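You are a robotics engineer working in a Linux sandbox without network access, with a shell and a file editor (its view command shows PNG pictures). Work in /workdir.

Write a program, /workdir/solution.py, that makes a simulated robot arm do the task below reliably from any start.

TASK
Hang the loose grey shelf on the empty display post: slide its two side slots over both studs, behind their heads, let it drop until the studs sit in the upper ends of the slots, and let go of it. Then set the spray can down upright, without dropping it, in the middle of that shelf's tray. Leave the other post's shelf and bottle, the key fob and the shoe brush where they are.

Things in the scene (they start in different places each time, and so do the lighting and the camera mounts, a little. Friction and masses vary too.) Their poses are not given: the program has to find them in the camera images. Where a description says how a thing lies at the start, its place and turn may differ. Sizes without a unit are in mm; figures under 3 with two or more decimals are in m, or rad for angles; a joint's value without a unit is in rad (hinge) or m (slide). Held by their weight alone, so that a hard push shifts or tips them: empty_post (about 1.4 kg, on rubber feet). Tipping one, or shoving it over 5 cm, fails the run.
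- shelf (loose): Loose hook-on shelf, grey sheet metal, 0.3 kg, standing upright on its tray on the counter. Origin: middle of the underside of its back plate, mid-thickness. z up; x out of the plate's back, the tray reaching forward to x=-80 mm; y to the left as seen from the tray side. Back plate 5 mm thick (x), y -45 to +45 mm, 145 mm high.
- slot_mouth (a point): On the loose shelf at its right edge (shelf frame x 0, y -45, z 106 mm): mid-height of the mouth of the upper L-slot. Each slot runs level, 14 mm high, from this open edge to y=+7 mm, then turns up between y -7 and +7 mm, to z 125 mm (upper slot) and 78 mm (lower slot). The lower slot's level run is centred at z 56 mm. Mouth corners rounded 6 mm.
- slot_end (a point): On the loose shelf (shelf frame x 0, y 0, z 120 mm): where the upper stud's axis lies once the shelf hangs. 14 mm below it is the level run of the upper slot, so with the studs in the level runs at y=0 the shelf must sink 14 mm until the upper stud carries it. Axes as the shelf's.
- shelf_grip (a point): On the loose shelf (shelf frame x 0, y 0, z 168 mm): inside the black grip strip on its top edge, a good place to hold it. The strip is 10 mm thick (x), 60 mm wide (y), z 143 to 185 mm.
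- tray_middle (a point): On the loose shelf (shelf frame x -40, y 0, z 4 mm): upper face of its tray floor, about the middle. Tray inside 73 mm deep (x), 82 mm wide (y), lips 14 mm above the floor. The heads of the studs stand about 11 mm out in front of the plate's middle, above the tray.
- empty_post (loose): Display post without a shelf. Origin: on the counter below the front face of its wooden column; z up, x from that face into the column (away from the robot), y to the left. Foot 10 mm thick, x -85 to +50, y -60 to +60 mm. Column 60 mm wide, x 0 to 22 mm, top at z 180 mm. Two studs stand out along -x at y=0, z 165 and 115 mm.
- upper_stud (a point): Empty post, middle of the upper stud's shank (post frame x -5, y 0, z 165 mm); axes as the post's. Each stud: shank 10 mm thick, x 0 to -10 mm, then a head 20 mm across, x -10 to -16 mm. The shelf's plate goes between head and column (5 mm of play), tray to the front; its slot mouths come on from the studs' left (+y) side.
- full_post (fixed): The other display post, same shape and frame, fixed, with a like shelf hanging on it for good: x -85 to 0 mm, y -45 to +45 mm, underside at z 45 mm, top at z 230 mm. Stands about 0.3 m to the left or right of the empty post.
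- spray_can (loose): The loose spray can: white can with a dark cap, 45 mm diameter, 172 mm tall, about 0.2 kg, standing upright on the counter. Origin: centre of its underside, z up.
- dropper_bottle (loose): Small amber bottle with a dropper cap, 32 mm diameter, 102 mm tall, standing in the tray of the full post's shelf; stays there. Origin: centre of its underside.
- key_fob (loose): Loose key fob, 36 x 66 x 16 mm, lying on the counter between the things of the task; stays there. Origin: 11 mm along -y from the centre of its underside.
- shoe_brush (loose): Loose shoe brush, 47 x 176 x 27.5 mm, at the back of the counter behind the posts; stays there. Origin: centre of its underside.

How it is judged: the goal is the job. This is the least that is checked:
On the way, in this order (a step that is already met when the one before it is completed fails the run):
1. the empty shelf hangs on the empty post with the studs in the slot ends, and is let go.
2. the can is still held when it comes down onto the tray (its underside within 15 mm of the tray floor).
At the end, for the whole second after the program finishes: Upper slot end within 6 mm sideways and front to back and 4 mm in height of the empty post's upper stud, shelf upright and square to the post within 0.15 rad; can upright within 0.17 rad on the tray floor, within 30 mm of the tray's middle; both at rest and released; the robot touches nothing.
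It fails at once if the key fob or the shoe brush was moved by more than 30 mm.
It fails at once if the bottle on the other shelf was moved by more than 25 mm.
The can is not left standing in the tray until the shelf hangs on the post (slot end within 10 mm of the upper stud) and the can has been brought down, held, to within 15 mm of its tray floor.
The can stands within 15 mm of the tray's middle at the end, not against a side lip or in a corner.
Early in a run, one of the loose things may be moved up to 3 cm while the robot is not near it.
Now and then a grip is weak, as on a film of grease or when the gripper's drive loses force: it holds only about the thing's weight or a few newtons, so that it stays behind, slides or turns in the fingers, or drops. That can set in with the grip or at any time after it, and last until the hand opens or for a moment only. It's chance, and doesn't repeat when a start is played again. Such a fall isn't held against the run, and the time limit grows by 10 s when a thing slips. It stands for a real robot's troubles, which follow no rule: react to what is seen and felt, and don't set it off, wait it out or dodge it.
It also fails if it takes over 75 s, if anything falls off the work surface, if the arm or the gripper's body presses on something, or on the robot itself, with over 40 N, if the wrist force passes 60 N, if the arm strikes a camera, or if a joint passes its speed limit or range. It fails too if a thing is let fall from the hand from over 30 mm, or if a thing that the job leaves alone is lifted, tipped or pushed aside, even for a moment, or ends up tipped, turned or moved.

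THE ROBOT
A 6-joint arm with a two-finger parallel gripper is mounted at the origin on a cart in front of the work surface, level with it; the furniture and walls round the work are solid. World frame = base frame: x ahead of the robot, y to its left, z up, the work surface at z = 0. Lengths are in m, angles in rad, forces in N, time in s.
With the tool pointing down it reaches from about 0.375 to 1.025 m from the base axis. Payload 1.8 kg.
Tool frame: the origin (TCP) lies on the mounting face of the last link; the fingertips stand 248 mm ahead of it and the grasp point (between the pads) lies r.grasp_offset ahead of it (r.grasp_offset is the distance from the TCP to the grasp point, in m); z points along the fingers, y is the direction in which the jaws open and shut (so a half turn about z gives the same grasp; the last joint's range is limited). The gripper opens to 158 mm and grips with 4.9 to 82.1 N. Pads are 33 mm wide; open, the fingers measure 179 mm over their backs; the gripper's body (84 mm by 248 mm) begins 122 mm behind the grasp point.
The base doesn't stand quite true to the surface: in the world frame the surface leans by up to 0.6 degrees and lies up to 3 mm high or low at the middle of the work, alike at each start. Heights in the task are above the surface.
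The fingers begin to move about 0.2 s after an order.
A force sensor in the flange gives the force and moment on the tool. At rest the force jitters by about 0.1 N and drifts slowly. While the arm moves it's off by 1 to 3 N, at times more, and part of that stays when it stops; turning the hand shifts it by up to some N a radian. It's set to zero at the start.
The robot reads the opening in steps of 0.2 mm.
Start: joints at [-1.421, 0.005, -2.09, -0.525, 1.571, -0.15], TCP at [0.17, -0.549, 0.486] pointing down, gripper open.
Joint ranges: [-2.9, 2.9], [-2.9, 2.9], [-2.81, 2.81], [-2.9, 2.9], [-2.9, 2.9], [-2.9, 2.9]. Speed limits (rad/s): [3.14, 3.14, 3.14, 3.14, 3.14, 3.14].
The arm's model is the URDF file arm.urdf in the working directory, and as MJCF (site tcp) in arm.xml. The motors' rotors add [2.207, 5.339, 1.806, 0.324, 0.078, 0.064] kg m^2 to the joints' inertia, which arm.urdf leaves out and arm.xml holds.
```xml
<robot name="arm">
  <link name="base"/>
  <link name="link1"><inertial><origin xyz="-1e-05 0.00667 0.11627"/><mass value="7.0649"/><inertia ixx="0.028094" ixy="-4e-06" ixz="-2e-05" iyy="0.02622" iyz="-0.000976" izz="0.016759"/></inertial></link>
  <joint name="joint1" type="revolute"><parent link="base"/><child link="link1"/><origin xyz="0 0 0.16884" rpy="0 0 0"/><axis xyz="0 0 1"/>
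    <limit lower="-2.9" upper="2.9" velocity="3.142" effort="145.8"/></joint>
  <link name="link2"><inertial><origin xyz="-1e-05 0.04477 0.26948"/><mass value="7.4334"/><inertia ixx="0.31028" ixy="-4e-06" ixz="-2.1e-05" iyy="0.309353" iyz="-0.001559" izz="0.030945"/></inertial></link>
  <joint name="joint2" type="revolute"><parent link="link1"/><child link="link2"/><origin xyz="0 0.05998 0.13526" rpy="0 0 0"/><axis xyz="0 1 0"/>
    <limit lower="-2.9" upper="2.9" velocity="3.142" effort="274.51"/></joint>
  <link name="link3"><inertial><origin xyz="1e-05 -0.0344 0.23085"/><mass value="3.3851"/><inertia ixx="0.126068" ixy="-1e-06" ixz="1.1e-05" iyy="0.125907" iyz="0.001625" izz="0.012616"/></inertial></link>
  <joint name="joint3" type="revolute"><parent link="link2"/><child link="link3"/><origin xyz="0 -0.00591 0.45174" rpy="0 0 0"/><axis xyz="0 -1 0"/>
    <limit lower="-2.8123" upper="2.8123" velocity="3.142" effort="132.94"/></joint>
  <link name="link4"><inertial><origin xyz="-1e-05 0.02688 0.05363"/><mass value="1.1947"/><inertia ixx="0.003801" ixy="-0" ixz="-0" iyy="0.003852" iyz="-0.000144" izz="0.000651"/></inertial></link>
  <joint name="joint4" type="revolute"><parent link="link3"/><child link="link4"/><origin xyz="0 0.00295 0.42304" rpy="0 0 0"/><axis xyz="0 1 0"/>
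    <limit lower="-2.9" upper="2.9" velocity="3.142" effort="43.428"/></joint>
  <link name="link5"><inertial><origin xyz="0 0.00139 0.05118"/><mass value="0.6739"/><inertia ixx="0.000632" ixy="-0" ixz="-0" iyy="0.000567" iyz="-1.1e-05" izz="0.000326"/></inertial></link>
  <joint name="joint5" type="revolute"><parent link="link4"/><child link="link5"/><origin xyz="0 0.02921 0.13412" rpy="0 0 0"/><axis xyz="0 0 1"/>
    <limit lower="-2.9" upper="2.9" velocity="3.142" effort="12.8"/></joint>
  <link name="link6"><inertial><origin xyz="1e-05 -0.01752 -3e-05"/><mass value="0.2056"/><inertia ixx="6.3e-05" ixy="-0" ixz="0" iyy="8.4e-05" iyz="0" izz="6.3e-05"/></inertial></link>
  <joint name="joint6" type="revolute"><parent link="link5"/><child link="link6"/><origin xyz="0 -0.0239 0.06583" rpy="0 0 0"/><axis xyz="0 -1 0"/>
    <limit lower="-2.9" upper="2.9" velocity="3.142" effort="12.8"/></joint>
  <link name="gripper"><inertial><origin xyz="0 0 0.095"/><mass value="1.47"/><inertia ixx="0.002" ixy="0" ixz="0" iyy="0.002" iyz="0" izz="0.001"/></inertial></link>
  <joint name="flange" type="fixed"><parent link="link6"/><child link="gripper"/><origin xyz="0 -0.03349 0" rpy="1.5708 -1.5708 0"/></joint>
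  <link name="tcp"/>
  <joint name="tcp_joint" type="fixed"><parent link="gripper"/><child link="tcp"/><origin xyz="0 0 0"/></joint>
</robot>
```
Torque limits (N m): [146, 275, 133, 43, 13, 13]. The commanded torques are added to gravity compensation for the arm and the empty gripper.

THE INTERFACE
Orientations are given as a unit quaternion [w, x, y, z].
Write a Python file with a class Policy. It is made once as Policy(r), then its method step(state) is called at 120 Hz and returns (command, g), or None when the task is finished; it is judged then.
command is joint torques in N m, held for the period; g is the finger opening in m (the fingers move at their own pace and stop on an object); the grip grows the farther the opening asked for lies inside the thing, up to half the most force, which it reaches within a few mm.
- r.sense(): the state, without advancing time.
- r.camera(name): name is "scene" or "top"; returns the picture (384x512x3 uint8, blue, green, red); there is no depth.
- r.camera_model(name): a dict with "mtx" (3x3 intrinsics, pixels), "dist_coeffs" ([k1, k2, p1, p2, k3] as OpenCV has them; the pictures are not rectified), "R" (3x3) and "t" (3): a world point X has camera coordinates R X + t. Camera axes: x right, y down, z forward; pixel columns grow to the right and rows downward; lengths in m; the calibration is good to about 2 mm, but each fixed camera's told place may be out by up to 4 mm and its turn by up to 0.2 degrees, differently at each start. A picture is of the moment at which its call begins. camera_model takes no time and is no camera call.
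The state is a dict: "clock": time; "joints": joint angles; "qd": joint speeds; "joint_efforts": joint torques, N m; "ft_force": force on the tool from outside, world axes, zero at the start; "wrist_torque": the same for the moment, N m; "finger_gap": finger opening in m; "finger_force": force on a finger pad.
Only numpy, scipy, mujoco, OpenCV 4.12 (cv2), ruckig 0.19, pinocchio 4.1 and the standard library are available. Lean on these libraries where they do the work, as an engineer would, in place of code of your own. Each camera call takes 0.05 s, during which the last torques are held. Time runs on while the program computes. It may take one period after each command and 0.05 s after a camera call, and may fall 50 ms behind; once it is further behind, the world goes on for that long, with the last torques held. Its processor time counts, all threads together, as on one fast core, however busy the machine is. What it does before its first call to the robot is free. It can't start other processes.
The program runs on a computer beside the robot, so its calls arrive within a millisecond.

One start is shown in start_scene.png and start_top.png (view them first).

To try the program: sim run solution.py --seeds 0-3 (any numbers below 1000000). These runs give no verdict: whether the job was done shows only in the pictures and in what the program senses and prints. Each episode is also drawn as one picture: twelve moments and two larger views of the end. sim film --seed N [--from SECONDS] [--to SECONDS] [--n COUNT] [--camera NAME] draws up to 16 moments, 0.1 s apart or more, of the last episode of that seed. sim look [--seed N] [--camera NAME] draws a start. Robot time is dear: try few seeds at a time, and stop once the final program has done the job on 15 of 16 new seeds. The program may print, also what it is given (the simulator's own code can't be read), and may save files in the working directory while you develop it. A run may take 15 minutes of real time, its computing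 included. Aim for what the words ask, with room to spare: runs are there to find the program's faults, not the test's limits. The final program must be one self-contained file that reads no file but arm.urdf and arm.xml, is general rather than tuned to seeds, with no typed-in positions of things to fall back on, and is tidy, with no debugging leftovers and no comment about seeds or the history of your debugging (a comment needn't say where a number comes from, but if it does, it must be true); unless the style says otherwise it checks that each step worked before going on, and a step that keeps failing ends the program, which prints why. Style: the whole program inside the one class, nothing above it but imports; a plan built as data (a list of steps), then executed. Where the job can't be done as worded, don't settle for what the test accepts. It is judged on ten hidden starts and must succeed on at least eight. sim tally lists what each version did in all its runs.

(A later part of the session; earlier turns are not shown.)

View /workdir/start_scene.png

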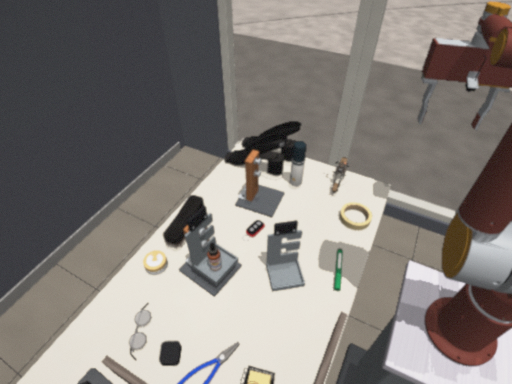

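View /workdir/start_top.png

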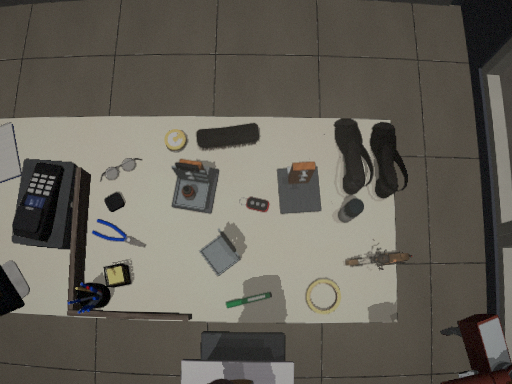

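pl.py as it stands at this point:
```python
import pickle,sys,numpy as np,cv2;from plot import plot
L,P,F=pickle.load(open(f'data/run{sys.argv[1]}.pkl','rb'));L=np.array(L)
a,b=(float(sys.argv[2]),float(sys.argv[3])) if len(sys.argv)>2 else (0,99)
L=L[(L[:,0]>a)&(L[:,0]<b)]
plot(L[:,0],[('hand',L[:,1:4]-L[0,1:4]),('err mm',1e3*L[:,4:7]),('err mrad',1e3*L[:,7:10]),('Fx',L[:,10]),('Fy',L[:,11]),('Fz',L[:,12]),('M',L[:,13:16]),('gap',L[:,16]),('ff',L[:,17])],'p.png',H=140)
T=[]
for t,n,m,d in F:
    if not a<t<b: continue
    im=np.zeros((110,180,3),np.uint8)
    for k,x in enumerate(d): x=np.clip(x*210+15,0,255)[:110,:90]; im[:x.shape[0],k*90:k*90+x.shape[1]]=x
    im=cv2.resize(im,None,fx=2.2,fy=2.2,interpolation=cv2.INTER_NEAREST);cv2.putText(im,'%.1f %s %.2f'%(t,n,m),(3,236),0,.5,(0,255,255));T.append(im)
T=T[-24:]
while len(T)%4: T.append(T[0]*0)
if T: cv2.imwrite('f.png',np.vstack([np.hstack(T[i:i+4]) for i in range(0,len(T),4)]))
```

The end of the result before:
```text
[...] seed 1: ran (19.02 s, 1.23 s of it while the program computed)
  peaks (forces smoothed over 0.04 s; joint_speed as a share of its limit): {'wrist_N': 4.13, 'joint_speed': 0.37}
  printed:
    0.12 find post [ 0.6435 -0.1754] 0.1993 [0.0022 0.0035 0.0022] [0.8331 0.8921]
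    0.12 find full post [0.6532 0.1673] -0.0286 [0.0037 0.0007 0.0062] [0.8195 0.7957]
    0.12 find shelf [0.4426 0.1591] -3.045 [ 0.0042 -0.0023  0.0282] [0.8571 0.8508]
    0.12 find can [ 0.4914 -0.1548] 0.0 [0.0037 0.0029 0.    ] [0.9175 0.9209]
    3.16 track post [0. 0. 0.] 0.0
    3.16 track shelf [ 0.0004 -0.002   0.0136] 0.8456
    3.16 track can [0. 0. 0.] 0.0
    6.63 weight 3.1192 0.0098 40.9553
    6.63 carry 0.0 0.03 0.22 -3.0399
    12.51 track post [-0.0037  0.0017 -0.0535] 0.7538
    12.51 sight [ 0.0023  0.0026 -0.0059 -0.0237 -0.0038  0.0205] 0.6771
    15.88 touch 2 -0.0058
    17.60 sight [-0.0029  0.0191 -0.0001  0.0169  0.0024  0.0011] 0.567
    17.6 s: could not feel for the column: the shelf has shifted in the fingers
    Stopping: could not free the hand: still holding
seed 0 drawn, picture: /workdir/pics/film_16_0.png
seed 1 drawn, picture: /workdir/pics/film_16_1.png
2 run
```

```bash
cd /workdir; python pl.py 1 3; cp f.png f1.png; cp p.png p1.png; python pl.py 0 3
```

View /workdir/p.png

View /workdir/f.png

View /workdir/f1.png

View /workdir/p1.png

View /workdir/pics/film_16_1.png

```text
Traceback (most recent call last):
  File "/workdir/pl.py", line 3, in <module>
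    a,b=(float(sys.argv[2]),float(sys.argv[3])) if len(sys.argv)>2 else (0,99)
                                  ~~~~~~~~^^^
IndexError: list index out of range
Traceback (most recent call last):
  File "/workdir/pl.py", line 3, in <module>
    a,b=(float(sys.argv[2]),float(sys.argv[3])) if len(sys.argv)>2 else (0,99)
                                  ~~~~~~~~^^^
IndexError: list index out of range
```

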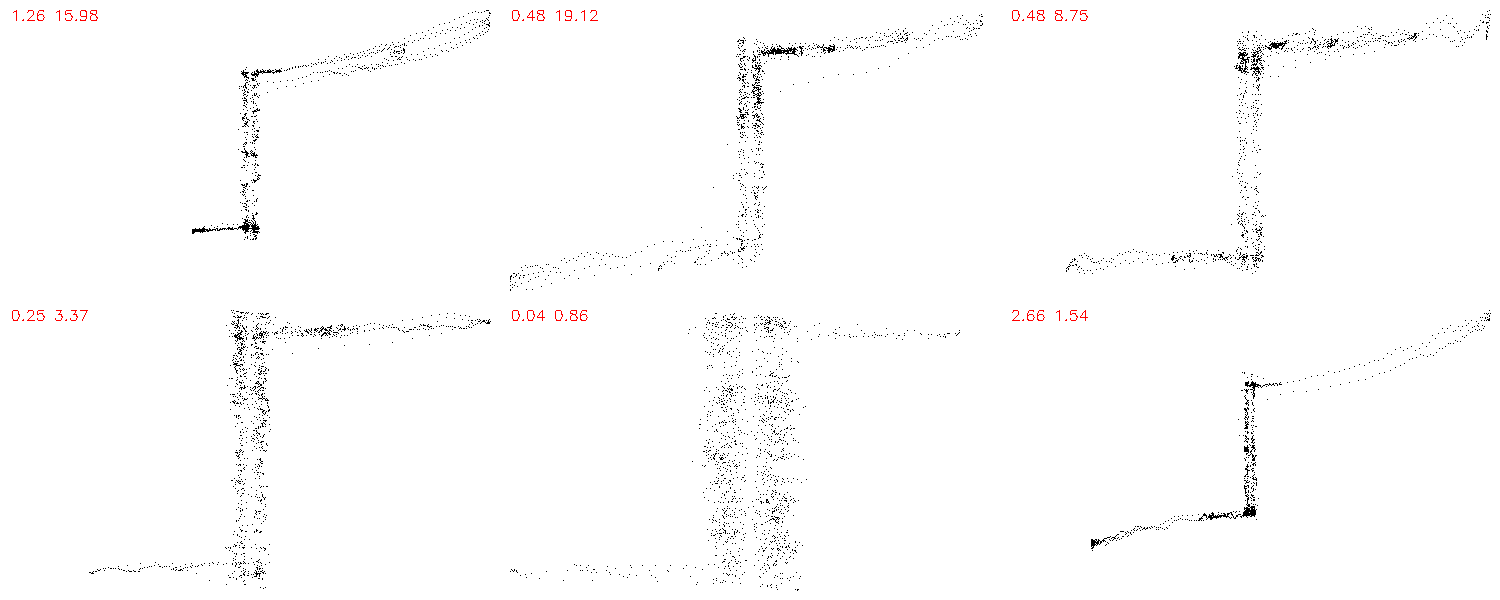

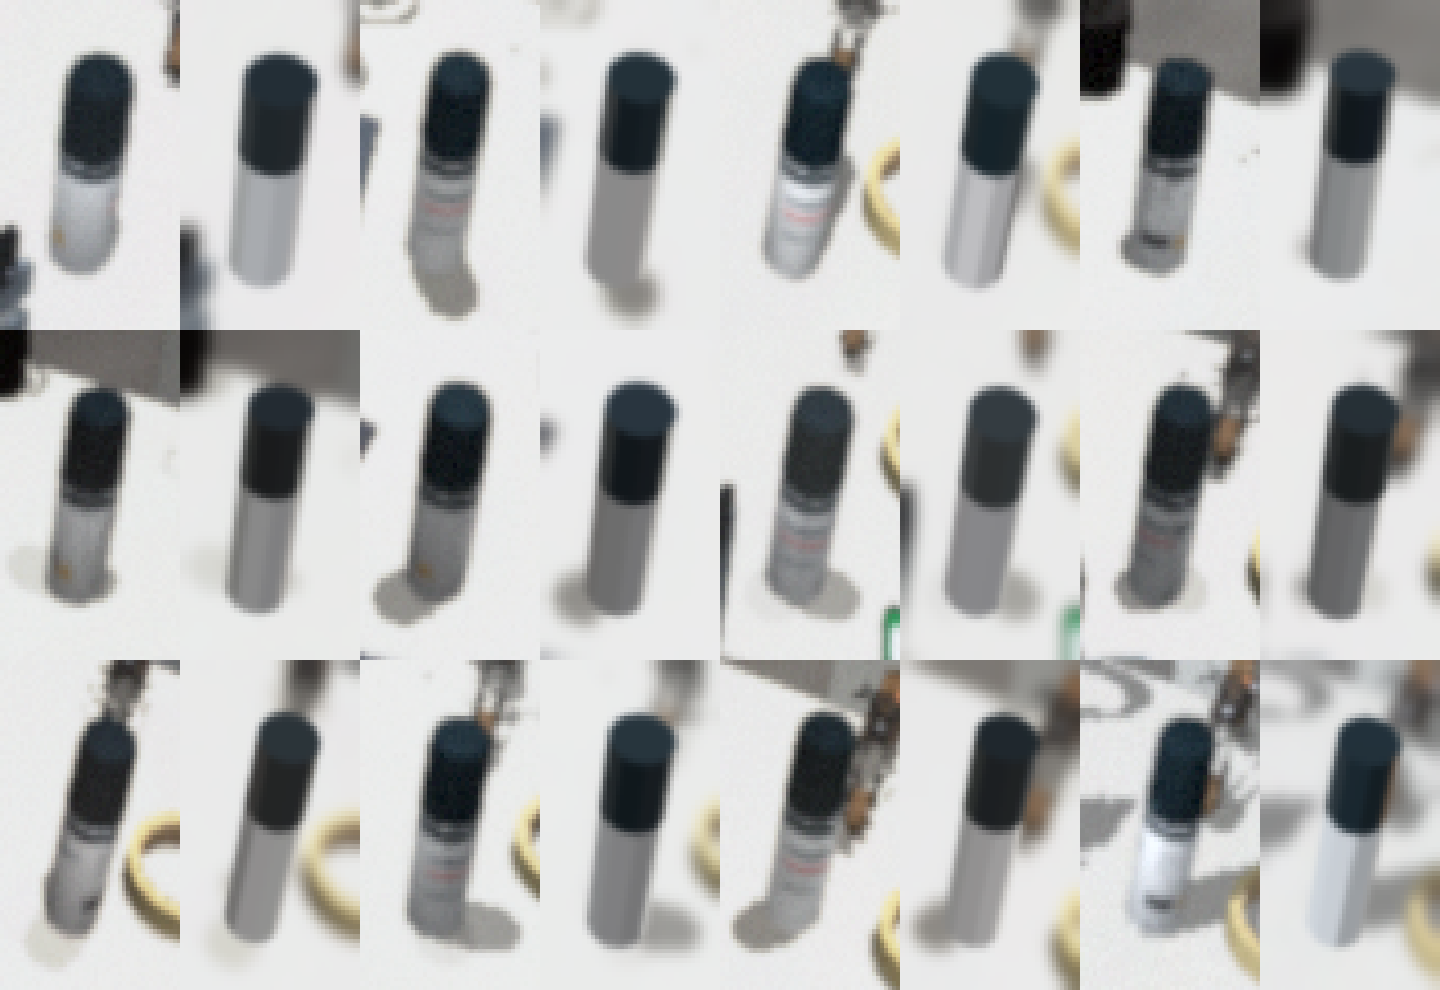

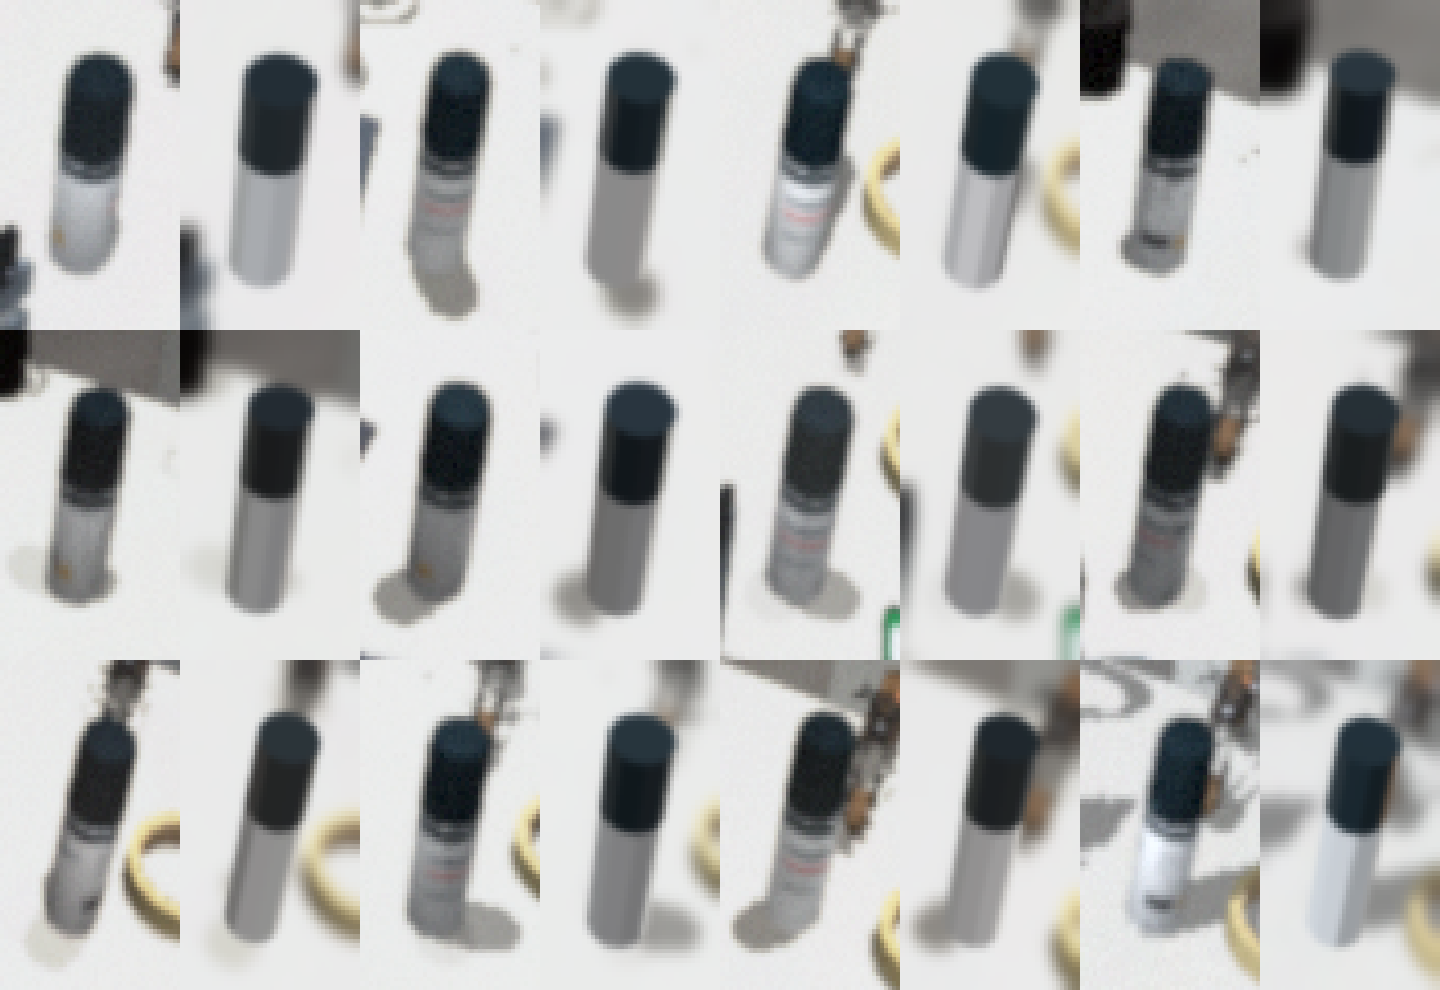

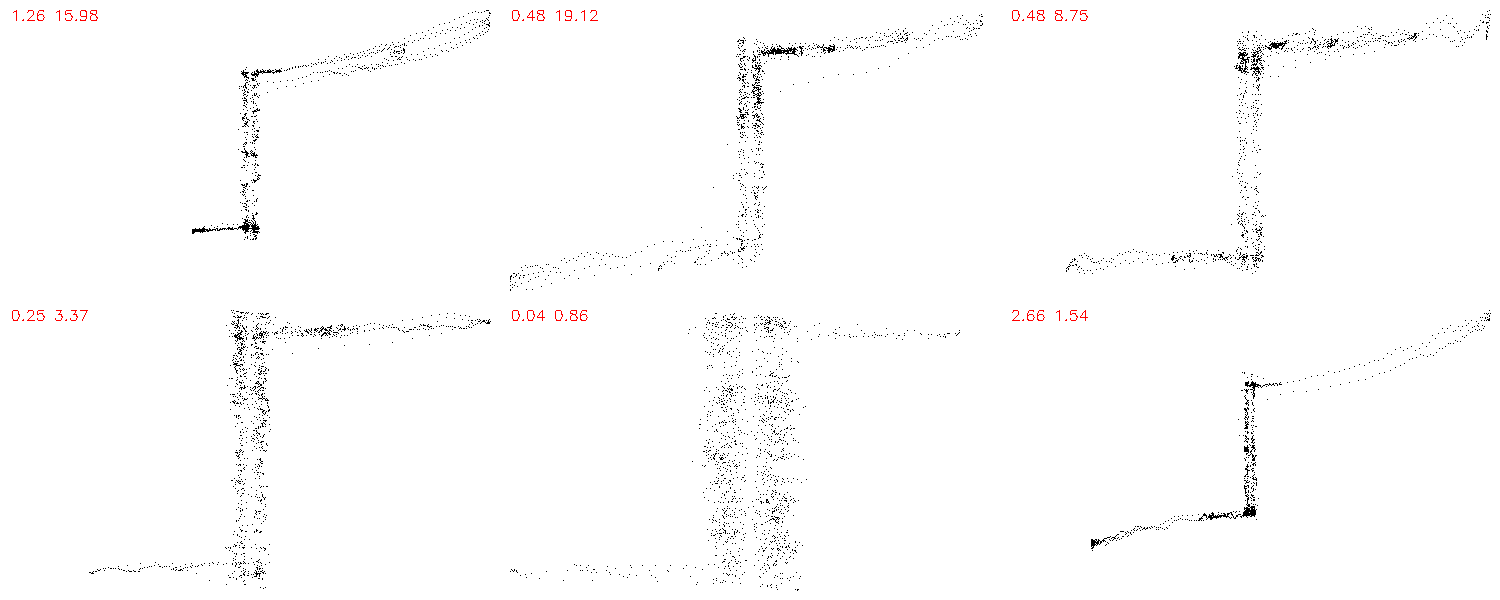

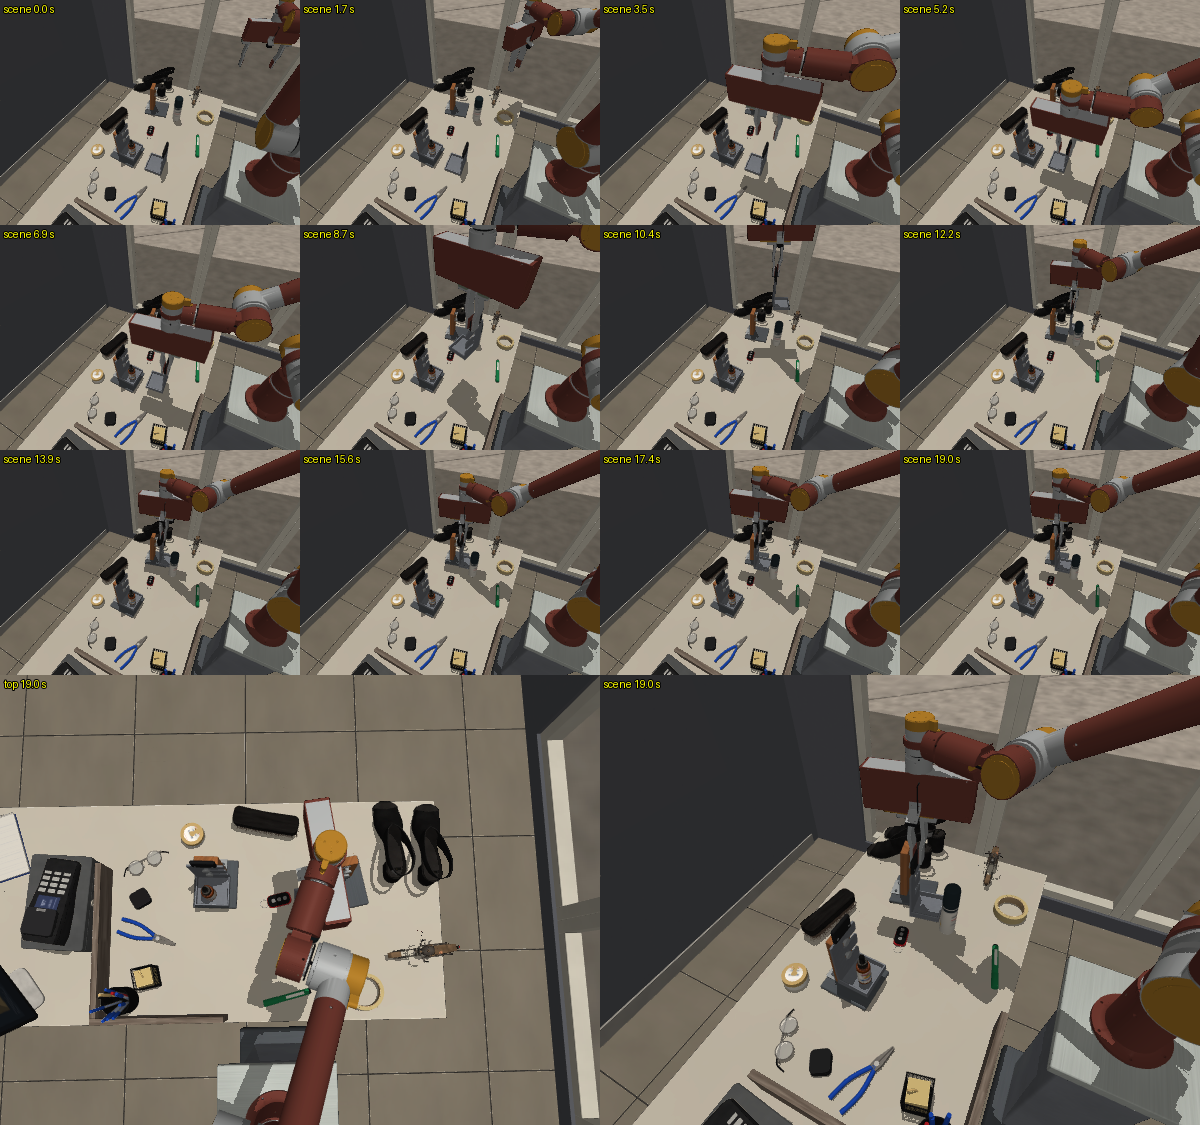

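```bash
cd /workdir; python pl.py 1 3 99; cp f.png f1.png; cp p.png p1.png; python pl.py 0 3 99; python -c "
import cv2,numpy as np;cv2.imwrite('f.png',np.vstack([cv2.imread('f.png')[-484:],cv2.imread('f1.png')]))"
```

View /workdir/p.png

View /workdir/f.png

View /workdir/p1.png

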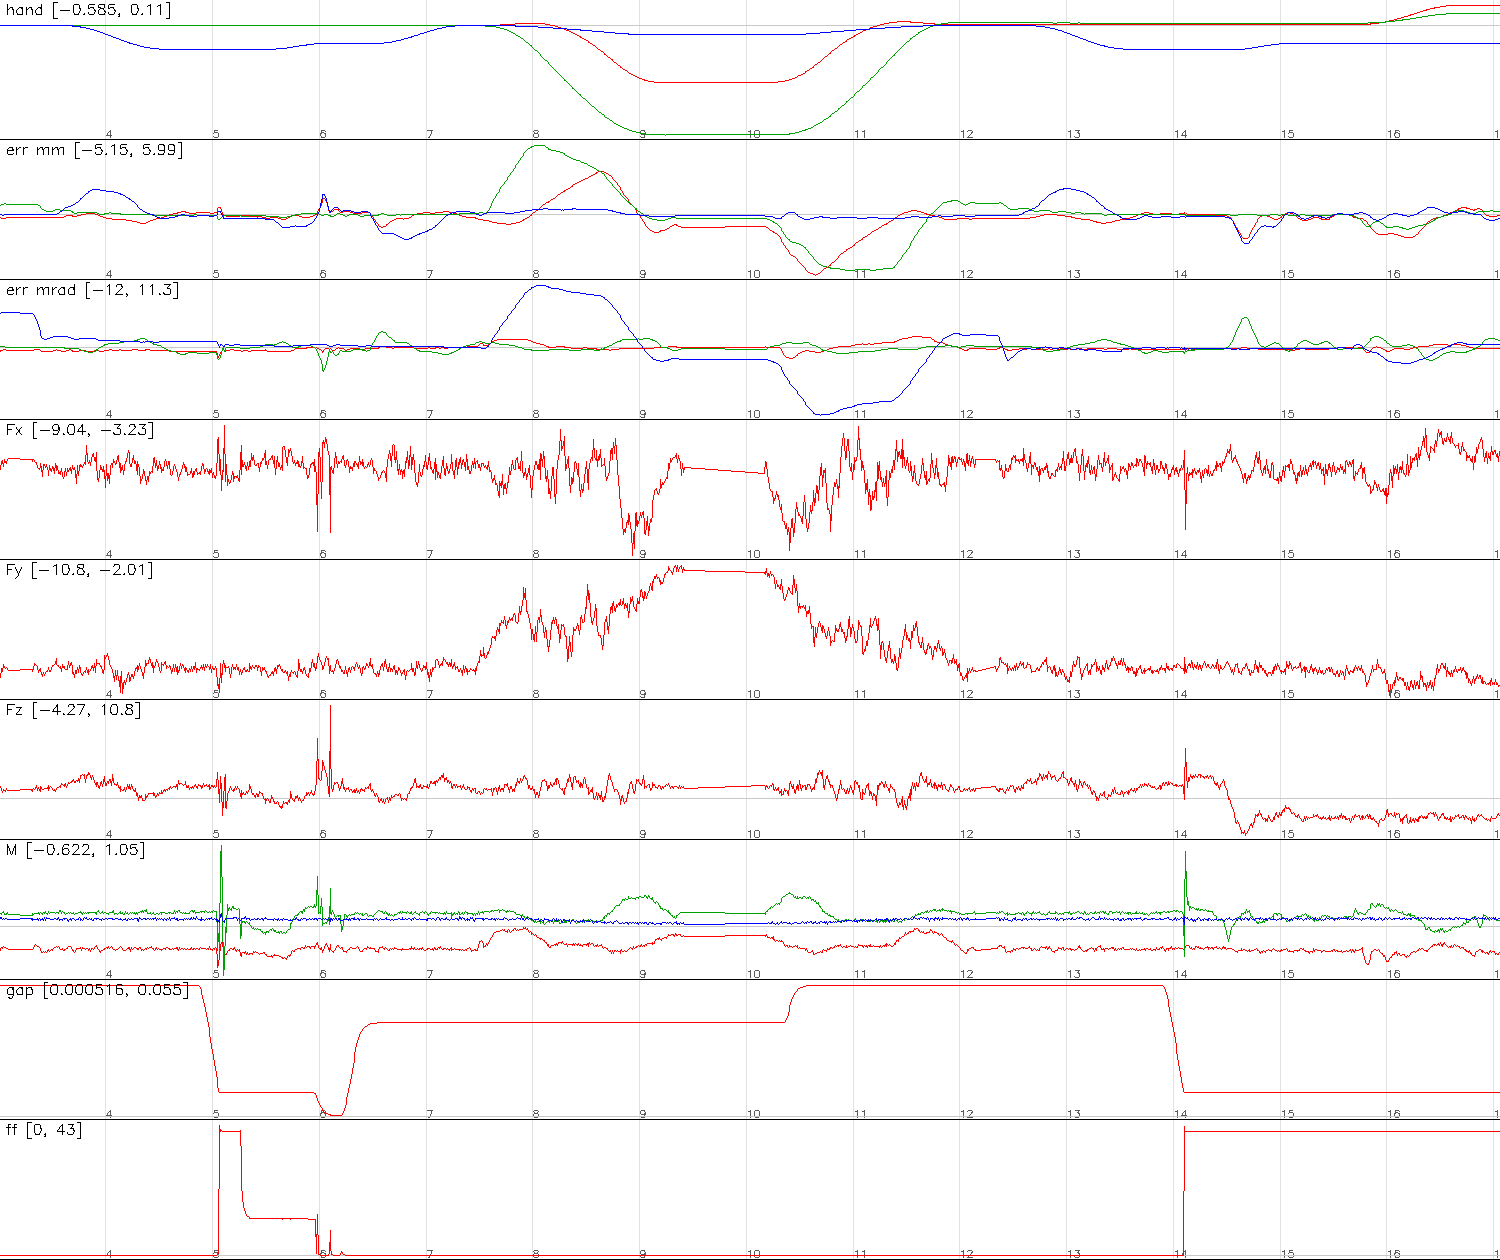

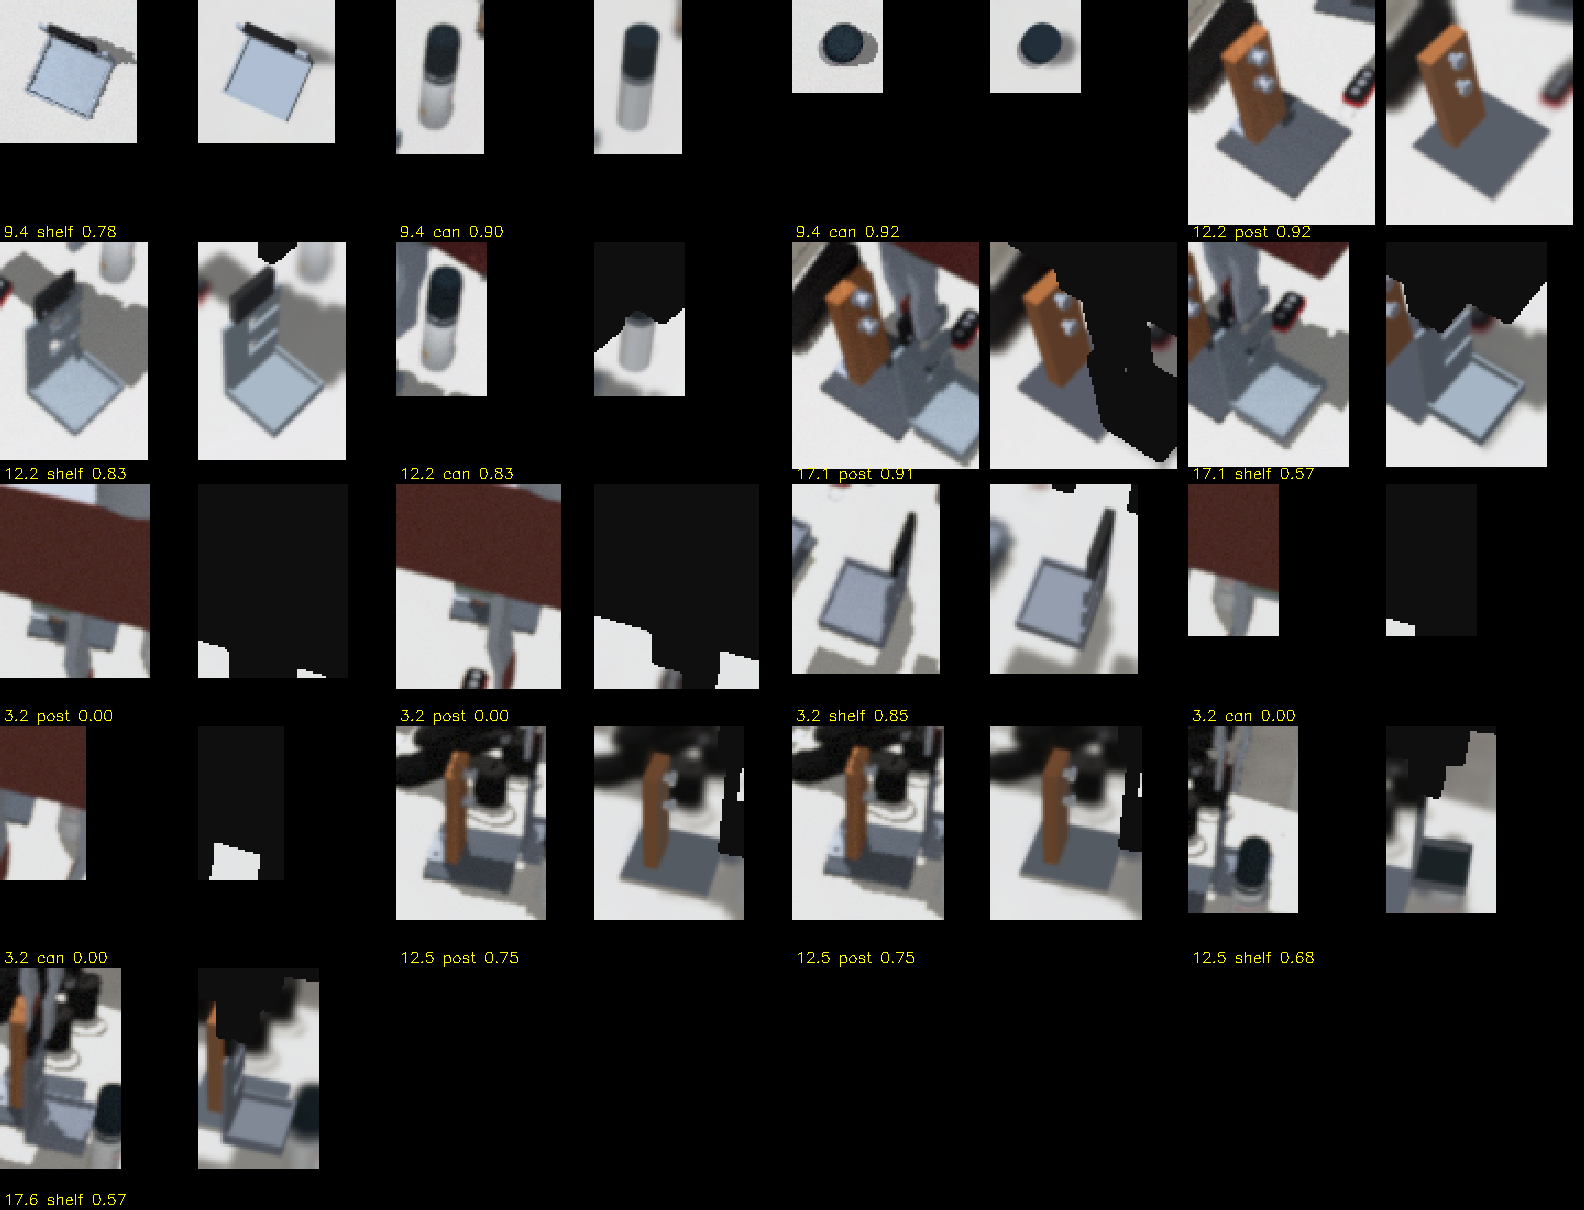

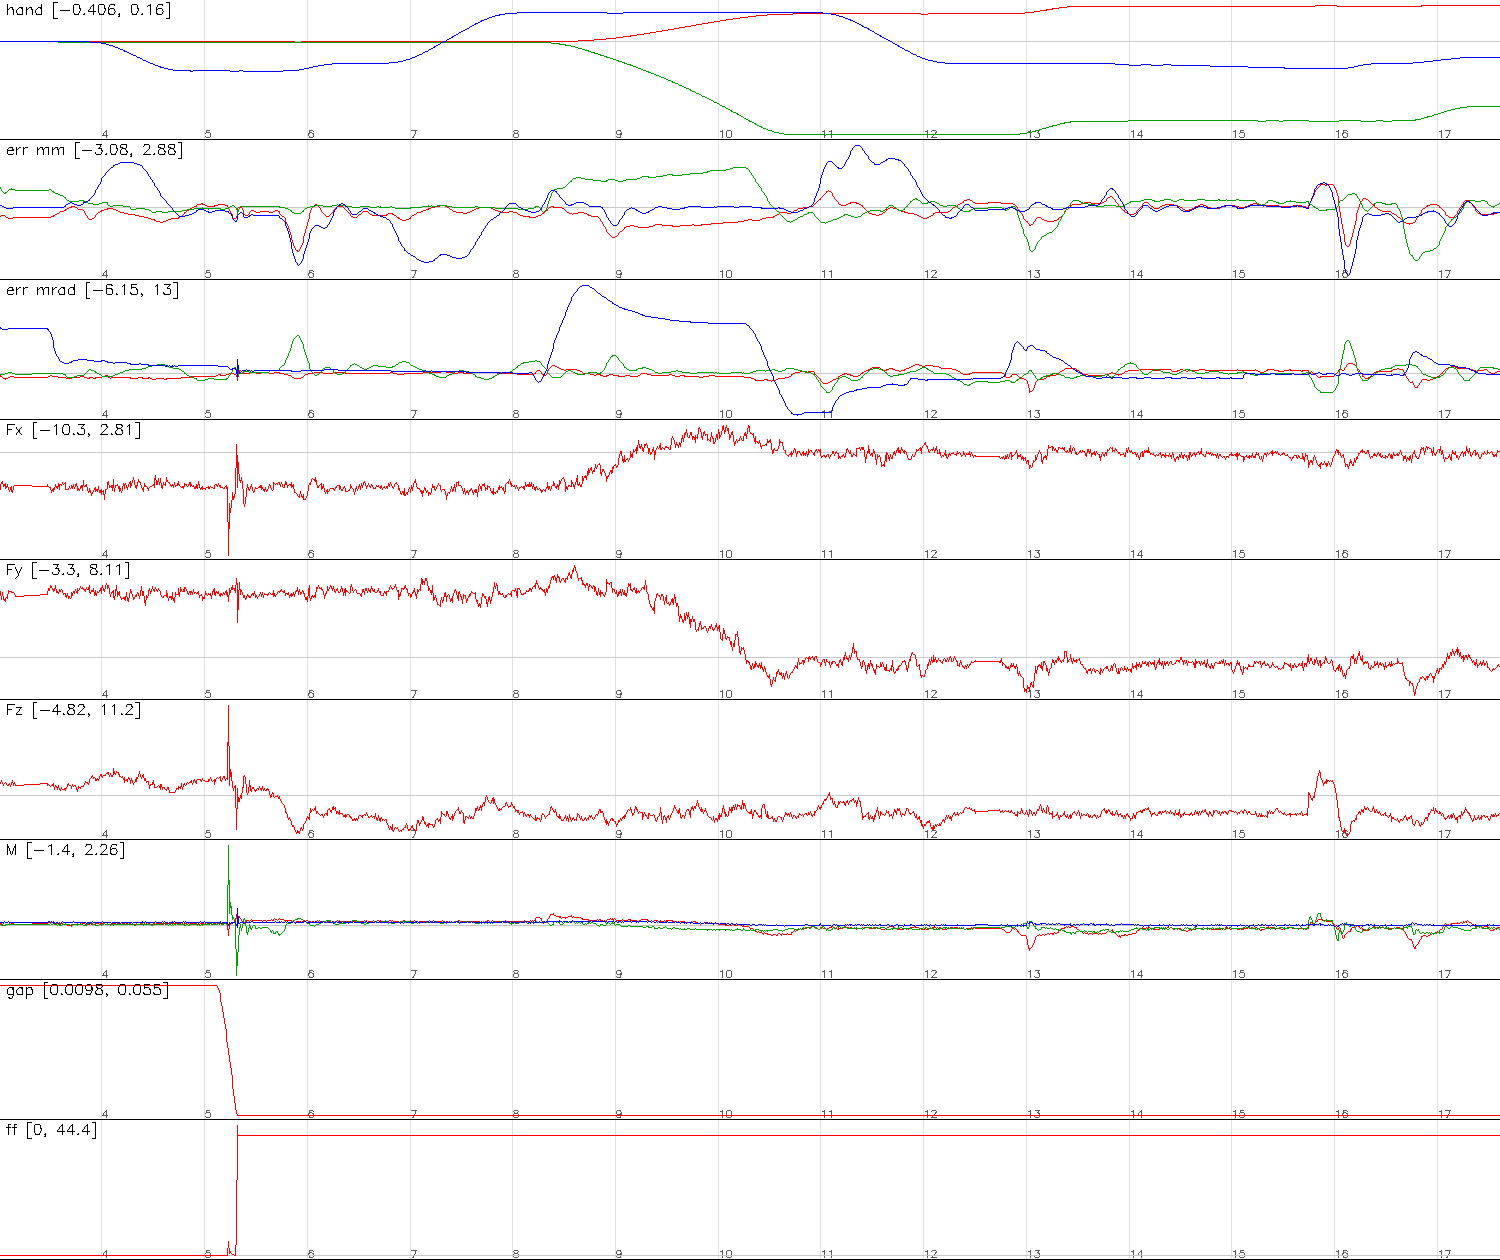

